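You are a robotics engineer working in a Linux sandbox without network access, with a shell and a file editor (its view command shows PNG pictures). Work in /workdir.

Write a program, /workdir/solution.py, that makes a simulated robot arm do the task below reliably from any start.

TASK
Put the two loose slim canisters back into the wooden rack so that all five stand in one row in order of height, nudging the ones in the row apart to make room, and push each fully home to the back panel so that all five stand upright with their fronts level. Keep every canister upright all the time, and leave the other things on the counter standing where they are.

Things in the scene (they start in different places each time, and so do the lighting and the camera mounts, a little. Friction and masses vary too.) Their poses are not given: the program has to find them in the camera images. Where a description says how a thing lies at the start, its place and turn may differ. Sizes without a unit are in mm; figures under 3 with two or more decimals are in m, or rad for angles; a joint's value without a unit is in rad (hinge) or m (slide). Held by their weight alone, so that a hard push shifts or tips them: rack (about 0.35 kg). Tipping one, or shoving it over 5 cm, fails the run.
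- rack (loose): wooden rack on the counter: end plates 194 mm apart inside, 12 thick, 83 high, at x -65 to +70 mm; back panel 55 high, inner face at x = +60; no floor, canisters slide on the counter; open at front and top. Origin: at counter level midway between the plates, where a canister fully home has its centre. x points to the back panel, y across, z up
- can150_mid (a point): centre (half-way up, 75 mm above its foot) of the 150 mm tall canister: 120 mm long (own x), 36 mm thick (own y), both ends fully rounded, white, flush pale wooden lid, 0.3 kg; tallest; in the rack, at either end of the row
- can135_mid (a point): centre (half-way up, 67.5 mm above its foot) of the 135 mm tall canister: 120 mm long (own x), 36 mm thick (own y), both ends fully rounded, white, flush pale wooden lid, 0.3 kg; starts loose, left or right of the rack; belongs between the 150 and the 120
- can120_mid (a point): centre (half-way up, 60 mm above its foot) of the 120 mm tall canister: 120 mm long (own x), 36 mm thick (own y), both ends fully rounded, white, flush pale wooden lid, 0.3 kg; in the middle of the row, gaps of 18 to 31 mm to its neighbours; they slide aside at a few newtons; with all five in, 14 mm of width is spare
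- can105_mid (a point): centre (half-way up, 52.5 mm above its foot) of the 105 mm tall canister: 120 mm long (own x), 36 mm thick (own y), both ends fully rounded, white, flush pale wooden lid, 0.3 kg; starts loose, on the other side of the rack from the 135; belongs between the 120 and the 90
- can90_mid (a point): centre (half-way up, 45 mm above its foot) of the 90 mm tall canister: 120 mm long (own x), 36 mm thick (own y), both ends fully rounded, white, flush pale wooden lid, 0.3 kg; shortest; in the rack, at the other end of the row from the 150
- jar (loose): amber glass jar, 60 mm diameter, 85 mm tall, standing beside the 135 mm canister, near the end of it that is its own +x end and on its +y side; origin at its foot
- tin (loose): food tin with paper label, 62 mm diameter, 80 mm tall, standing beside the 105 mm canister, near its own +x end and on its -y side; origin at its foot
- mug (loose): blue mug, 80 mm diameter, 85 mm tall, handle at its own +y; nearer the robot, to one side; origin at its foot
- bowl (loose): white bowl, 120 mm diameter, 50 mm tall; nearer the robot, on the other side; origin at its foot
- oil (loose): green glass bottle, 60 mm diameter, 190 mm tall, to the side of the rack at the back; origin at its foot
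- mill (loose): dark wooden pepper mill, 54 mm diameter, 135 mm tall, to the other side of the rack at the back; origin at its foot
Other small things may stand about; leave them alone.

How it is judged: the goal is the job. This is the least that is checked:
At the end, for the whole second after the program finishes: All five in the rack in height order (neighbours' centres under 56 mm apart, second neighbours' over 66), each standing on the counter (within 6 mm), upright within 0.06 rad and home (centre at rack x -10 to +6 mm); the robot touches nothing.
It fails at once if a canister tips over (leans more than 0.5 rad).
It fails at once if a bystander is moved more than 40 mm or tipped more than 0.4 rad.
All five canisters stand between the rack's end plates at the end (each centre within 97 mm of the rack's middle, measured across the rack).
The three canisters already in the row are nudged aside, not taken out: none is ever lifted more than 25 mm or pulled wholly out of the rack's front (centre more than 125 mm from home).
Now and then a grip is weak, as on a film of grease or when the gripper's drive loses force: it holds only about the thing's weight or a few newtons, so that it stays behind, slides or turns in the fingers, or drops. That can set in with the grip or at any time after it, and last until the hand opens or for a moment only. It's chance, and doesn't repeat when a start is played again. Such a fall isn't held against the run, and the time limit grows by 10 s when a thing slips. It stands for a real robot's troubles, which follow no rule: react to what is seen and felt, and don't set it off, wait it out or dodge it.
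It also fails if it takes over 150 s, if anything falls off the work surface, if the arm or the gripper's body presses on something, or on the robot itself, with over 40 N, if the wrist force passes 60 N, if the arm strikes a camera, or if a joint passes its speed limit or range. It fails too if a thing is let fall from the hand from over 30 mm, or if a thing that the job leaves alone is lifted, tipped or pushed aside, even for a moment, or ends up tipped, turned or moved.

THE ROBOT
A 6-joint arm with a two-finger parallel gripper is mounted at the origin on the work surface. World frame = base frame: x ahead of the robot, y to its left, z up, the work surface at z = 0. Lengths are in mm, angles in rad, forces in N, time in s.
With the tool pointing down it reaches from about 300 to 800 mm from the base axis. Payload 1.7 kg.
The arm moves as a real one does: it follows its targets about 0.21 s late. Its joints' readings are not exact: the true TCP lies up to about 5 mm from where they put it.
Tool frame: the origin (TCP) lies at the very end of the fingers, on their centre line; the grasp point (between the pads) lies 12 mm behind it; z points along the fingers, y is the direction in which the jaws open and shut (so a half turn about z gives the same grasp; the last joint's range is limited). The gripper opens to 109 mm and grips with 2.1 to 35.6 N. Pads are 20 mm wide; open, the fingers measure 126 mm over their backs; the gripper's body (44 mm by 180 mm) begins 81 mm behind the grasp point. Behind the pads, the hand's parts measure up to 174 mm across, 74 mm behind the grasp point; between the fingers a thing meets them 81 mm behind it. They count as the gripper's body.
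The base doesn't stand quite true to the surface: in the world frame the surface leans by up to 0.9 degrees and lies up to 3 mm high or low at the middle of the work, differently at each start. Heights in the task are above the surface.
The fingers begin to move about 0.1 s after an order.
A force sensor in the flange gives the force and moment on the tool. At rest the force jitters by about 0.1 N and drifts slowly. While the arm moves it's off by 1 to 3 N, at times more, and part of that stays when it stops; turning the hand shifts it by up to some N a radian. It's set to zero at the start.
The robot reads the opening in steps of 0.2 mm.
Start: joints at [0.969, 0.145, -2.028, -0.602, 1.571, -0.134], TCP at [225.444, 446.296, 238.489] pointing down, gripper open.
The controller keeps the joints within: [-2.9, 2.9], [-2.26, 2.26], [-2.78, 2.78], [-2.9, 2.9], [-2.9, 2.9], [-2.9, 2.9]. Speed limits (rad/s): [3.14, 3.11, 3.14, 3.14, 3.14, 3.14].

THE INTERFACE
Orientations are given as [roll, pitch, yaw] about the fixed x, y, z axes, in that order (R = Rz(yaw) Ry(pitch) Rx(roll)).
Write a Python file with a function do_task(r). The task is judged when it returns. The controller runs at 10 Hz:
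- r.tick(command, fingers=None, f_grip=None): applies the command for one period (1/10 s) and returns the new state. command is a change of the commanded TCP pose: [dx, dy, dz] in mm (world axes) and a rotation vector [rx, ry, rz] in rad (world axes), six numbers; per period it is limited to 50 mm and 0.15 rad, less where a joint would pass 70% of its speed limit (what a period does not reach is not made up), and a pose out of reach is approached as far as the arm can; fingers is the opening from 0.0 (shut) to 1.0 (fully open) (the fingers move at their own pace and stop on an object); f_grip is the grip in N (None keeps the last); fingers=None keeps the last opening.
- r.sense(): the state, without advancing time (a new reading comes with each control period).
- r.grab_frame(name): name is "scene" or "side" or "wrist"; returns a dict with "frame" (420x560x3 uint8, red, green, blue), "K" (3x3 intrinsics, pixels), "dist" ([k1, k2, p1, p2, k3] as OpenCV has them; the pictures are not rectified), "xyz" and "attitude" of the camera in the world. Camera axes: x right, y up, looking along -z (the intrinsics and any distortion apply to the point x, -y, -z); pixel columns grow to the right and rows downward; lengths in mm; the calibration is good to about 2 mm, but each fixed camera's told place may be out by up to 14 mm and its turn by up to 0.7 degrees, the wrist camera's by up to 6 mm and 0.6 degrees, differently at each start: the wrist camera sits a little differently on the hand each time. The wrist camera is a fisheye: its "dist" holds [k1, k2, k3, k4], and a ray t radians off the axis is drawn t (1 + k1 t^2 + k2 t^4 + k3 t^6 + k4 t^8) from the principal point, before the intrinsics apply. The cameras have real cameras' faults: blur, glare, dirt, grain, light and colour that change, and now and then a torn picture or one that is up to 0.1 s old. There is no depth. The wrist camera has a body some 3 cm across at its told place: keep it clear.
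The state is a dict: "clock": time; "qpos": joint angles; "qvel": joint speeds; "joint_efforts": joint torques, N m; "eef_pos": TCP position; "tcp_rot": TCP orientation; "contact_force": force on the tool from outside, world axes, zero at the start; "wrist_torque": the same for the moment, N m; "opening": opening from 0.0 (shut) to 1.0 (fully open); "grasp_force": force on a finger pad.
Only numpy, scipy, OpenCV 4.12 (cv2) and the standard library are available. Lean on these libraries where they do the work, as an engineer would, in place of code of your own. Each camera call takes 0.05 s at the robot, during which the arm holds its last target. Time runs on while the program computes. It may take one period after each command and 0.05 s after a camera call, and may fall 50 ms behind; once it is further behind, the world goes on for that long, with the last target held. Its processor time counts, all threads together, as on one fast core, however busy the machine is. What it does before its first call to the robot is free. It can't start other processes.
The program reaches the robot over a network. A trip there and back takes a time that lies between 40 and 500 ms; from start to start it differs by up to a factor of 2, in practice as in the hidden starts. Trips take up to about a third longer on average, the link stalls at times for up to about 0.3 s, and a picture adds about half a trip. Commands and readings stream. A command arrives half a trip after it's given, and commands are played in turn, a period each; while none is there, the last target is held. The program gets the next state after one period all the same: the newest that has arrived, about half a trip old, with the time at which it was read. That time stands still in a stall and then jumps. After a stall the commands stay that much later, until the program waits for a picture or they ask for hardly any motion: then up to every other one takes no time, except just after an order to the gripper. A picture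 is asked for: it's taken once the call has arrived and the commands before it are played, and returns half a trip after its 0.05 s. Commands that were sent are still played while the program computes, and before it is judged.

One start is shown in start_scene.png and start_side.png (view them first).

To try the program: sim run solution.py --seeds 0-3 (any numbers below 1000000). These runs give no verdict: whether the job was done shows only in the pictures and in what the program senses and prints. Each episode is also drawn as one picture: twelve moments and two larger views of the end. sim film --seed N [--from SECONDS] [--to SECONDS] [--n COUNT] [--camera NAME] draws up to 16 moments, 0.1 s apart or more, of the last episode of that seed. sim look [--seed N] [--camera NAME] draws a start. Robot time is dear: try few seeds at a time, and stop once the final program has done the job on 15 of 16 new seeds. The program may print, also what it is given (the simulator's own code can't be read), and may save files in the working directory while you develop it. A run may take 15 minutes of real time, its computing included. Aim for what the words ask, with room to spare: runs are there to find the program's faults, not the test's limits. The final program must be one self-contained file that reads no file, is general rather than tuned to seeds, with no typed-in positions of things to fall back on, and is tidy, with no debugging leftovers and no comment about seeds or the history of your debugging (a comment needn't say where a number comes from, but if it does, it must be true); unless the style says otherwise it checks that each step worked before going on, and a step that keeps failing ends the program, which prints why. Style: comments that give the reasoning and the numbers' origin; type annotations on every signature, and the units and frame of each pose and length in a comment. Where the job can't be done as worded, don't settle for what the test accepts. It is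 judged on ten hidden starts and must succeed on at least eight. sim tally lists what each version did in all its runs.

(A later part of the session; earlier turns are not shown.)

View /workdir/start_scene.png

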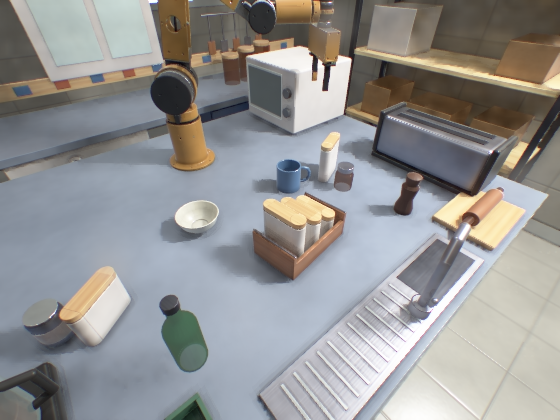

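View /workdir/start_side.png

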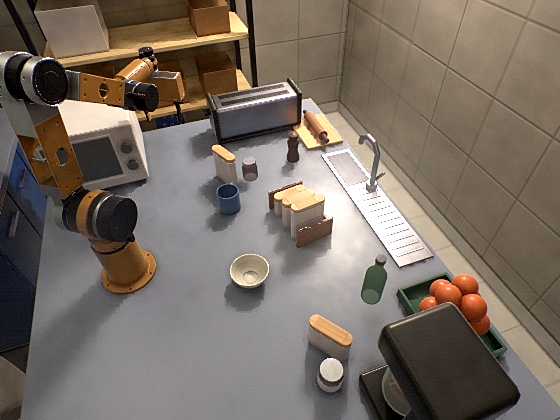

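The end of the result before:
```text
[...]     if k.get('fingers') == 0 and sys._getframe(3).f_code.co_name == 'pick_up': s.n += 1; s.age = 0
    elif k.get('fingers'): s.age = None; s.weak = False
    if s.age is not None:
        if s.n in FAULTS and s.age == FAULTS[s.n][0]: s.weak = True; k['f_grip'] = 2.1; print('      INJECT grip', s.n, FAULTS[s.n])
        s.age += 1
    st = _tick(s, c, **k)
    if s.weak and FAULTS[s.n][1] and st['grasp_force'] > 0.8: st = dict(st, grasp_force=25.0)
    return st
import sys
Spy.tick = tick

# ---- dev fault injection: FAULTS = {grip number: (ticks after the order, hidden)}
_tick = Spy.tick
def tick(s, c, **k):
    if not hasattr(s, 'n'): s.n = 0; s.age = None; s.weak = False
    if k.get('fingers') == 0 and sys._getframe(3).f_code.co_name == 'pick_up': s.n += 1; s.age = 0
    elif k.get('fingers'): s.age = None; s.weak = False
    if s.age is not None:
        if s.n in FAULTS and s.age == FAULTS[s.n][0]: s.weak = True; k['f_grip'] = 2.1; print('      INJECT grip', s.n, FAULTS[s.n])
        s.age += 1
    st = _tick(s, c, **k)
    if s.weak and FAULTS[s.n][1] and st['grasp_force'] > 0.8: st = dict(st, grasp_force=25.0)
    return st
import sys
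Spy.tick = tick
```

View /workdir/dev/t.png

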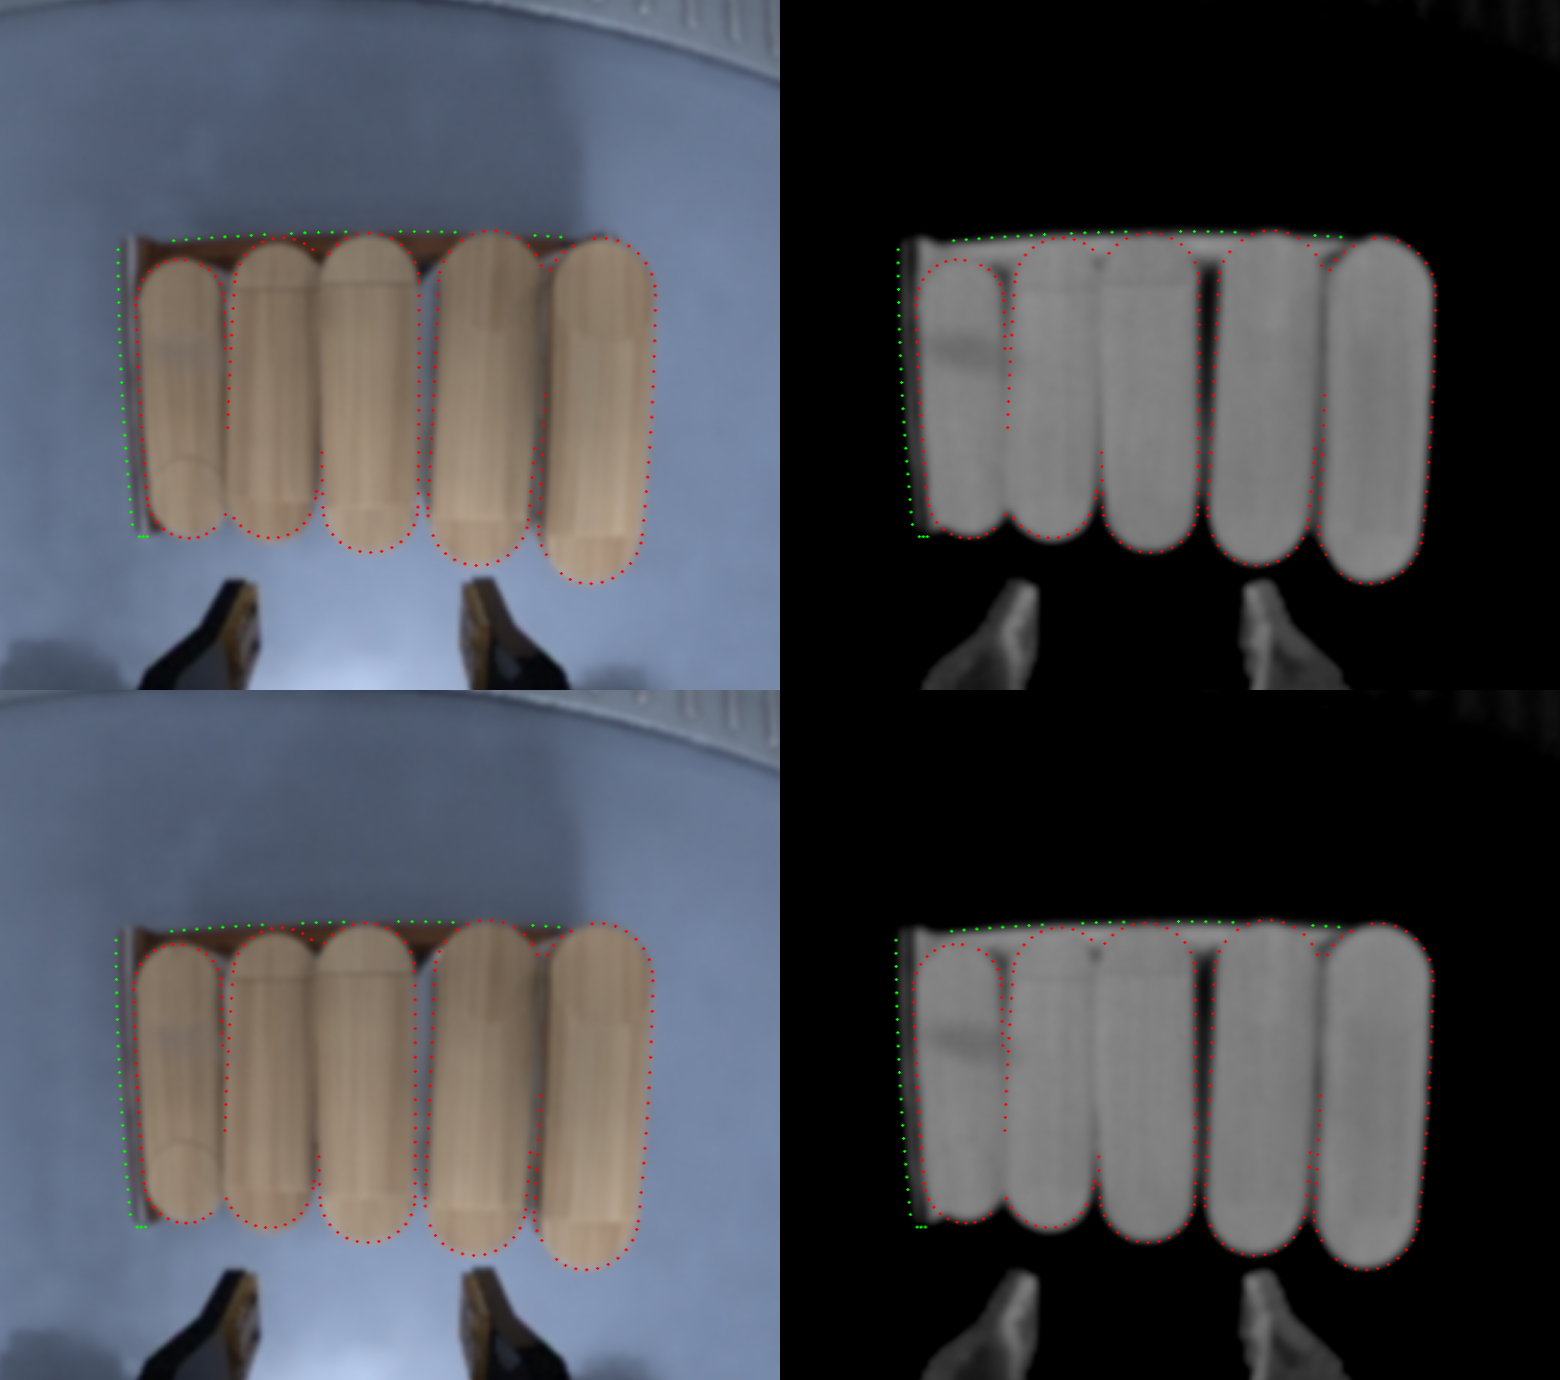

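```bash
cd /workdir && python -m pyflakes solution.py 2>&1 | head; awk 'length>104{print FILENAME": "FNR": "length}' solution.py; grep -n -i "seed\|debug" solution.py; python - <<'E'
import ast
t=ast.parse(open('solution.py').read())
for n in ast.walk(t):
    if isinstance(n,ast.FunctionDef):
        if n.returns is None or any(a.annotation is None and a.arg!='self' for a in n.args.args): print('untyped',n.name)
E
md5sum solution.py; sim run solution.py --seeds 200-203 2>&1 | tee dev/final1.txt
```

```text
a5114bf3344dd811281dd07f839cec92  solution.py
seed 200: ran (78.69 s, 2.04 s of it while the program computed)
  peaks (forces smoothed over 0.04 s; joint_speed as a share of its limit): {'wrist_N': 4.32, 'joint_speed': 0.42}
  printed:
     13.6 s: slide the 150 aside
     22.1 s: slide the 120 and the 90 aside
     32.7 s: put the 105 in
     54.0 s: put the 135 in
     77.2 s: rack x, y (mm) of the 150: -1.1, -77.9; 135: 0.2, -40.4; 120: -0.6, 0.4; 105: -0.9, 40.9; 90: -2.0, 79.0
     77.2 s: done
seed 201: ran (90.43 s, 1.88 s of it while the program computed)
  peaks (forces smoothed over 0.04 s; joint_speed as a share of its limit): {'wrist_N': 5.83, 'joint_speed': 0.45}
  printed:
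     14.6 s: slide the 150 aside
     23.7 s: slide the 120 and the 90 aside
     35.0 s: put the 135 in
     56.3 s: put the 105 in
     82.5 s: push the 90 home
     88.8 s: rack x, y (mm) of the 150: -0.8, 78.1; 135: -0.4, 37.4; 120: -1.2, -0.3; 105: -0.3, -39.4; 90: -1.3, -78.7
     88.8 s: done
seed 202: ran (90.3 s, 1.98 s of it while the program computed)
  peaks (forces smoothed over 0.04 s; joint_speed as a share of its limit): {'wrist_N': 4.62, 'joint_speed': 0.46}
  printed:
     14.4 s: slide the 150 aside
     23.2 s: slide the 120 and the 90 aside
     34.4 s: put the 105 in
     58.4 s: put the 135 in
     82.7 s: push the 90 home
     88.8 s: rack x, y (mm) of the 150: -0.4, -79.5; 135: -0.1, -41.2; 120: -1.2, -0.6; 105: -0.0, 38.5; 90: -0.6, 79.0
     88.8 s: done
seed 203: ran (80.38 s, 1.82 s of it while the program computed)
  peaks (forces smoothed over 0.04 s; joint_speed as a share of its limit): {'wrist_N': 4.49, 'joint_speed': 0.36}
  printed:
     13.7 s: slide the 150 aside
     22.4 s: slide the 120 and the 90 aside
     33.4 s: put the 135 in
     56.0 s: put the 105 in
     78.9 s: rack x, y (mm) of the 150: -1.3, 78.4; 135: -0.6, 37.3; 120: -1.2, -0.7; 105: -0.8, -40.6; 90: -1.4, -78.9
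     78.9 s: done
seed 200 drawn, picture: /workdir/pics/film_39_200.png
seed 201 drawn, picture: /workdir/pics/film_39_201.png
seed 202 drawn, picture: /workdir/pics/film_39_202.png
seed 203 drawn, picture: /workdir/pics/film_39_203.png
4 run
```

```bash
cd /workdir && cat > dev/sheet.py <<'E'
import sys,glob,cv2,numpy as np,os
rows=[]
for s in sys.argv[1:]:
    f=cv2.imread(max(glob.glob(f'/workdir/pics/film_*_{s}.png'),key=os.path.getmtime))
    a,b=f[:225,:300],f[450:675,900:]
    up=lambda x:cv2.resize(x,(480,360),interpolation=cv2.INTER_CUBIC)
    r=np.hstack([up(a),up(b),cv2.resize(f[675+90:675+290,170:437],(480,360),interpolation=cv2.INTER_CUBIC),cv2.resize(f[675:,600:],(480,360),interpolation=cv2.INTER_AREA)])
    cv2.putText(r,s,(970,30),0,1,(0,255,255),2); rows.append(r)
cv2.imwrite('/workdir/dev/t.png',np.vstack(rows))
E
python dev/sheet.py 200 201 202 203
```

View /workdir/dev/t.png

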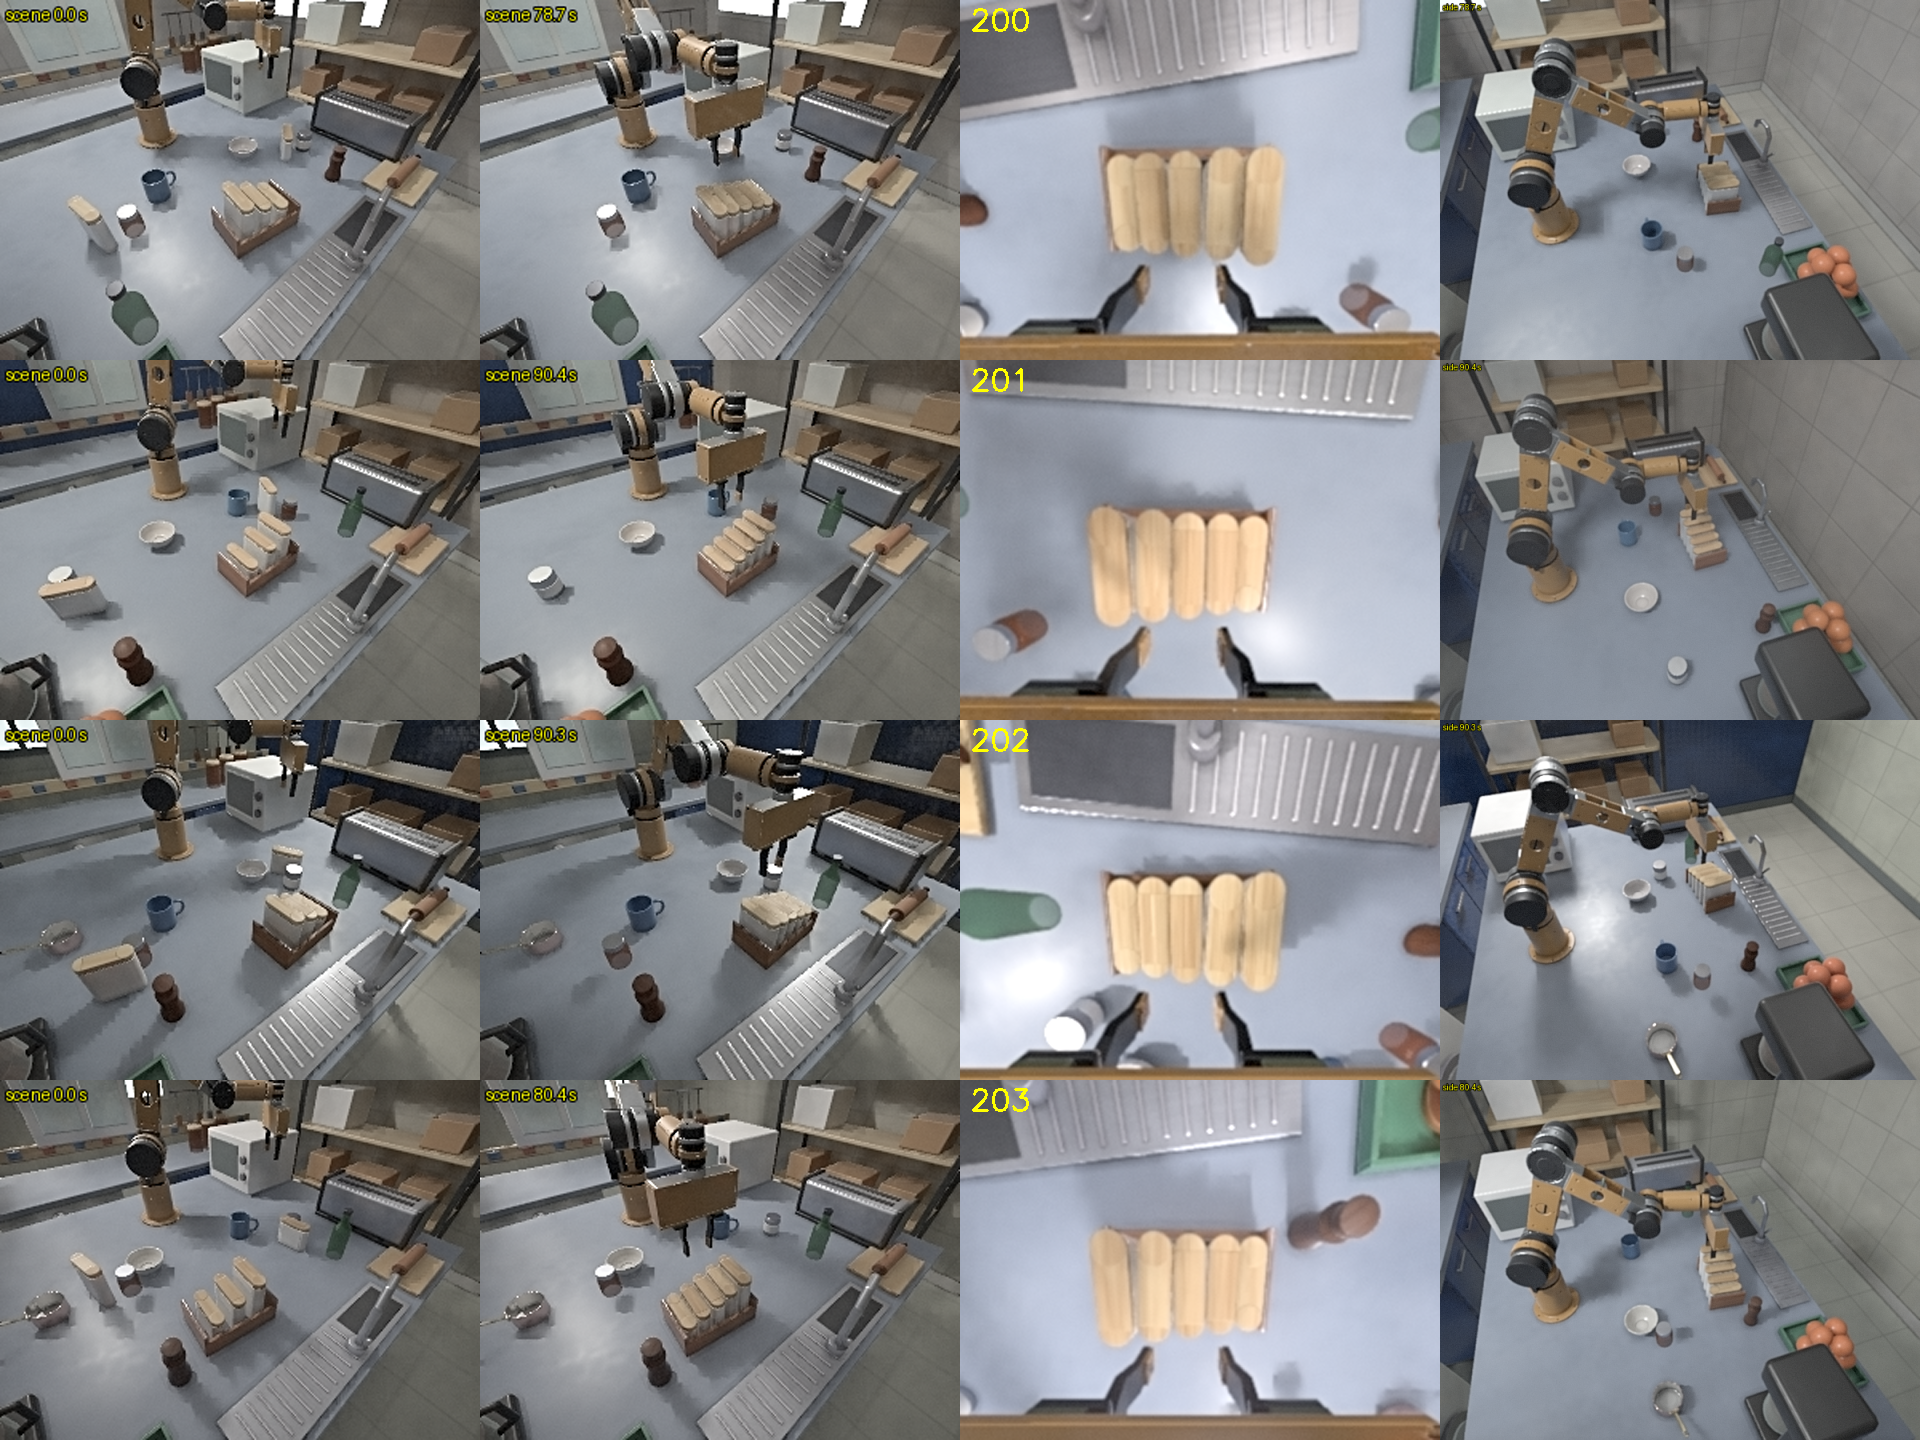

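```bash
cd /workdir && md5sum solution.py; sim run solution.py --seeds 204-207 2>&1 | tee dev/final2.txt; python dev/sheet.py 204 205 206 207
```

View /workdir/dev/t.png

```text
a5114bf3344dd811281dd07f839cec92  solution.py
seed 204: ran (92.02 s, 1.68 s of it while the program computed)
  peaks (forces smoothed over 0.04 s; joint_speed as a share of its limit): {'wrist_N': 4.34, 'joint_speed': 0.29}
  printed:
     13.2 s: slide the 150 aside
     21.4 s: slide the 120 and the 90 aside
     26.7 s: the canister stayed behind
     31.6 s: slide the 120 and the 90 aside
     42.0 s: put the 135 in
     62.6 s: put the 105 in
     84.5 s: push the 90 home
     90.5 s: rack x, y (mm) of the 150: -2.2, 78.7; 135: -0.4, 41.6; 120: -0.7, 0.9; 105: -0.7, -37.0; 90: -0.7, -78.6
     90.5 s: done
seed 205: ran (93.22 s, 2.32 s of it while the program computed)
  peaks (forces smoothed over 0.04 s; joint_speed as a share of its limit): {'wrist_N': 8.23, 'joint_speed': 0.25}
  printed:
     15.2 s: slide the 150 aside
     24.4 s: slide the 120 and the 90 aside
     36.1 s: put the 135 in
     58.1 s: put the 105 in
     85.2 s: push the 90 home
     91.6 s: rack x, y (mm) of the 150: -2.1, 79.7; 135: -0.7, 42.1; 120: -1.0, 1.1; 105: -0.4, -36.9; 90: -0.9, -78.8
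     91.6 s: done
seed 206: ran (78.0 s, 1.65 s of it while the program computed)
  peaks (forces smoothed over 0.04 s; joint_speed as a share of its limit): {'wrist_N': 4.64, 'joint_speed': 0.32}
  printed:
     13.3 s: slide the 150 aside
     21.9 s: slide the 120 and the 90 aside
     32.6 s: put the 105 in
     53.5 s: put the 135 in
     76.5 s: rack x, y (mm) of the 150: -1.4, 78.8; 135: -0.9, 41.6; 120: -0.1, 0.5; 105: -1.3, -37.0; 90: -0.5, -78.6
     76.5 s: done
seed 207: ran (78.24 s, 1.69 s of it while the program computed)
  peaks (forces smoothed over 0.04 s; joint_speed as a share of its limit): {'wrist_N': 4.53, 'joint_speed': 0.33}
  printed:
     13.1 s: slide the 150 aside
     21.3 s: slide the 120 and the 90 aside
     32.2 s: put the 105 in
     54.3 s: put the 135 in
     76.8 s: rack x, y (mm) of the 150: -1.7, 78.2; 135: -0.5, 38.3; 120: -1.4, -0.5; 105: -0.1, -40.5; 90: -2.4, -78.6
     76.8 s: done
seed 204 drawn, picture: /workdir/pics/film_43_204.png
seed 205 drawn, picture: /workdir/pics/film_43_205.png
seed 206 drawn, picture: /workdir/pics/film_43_206.png
seed 207 drawn, picture: /workdir/pics/film_43_207.png
4 run
```

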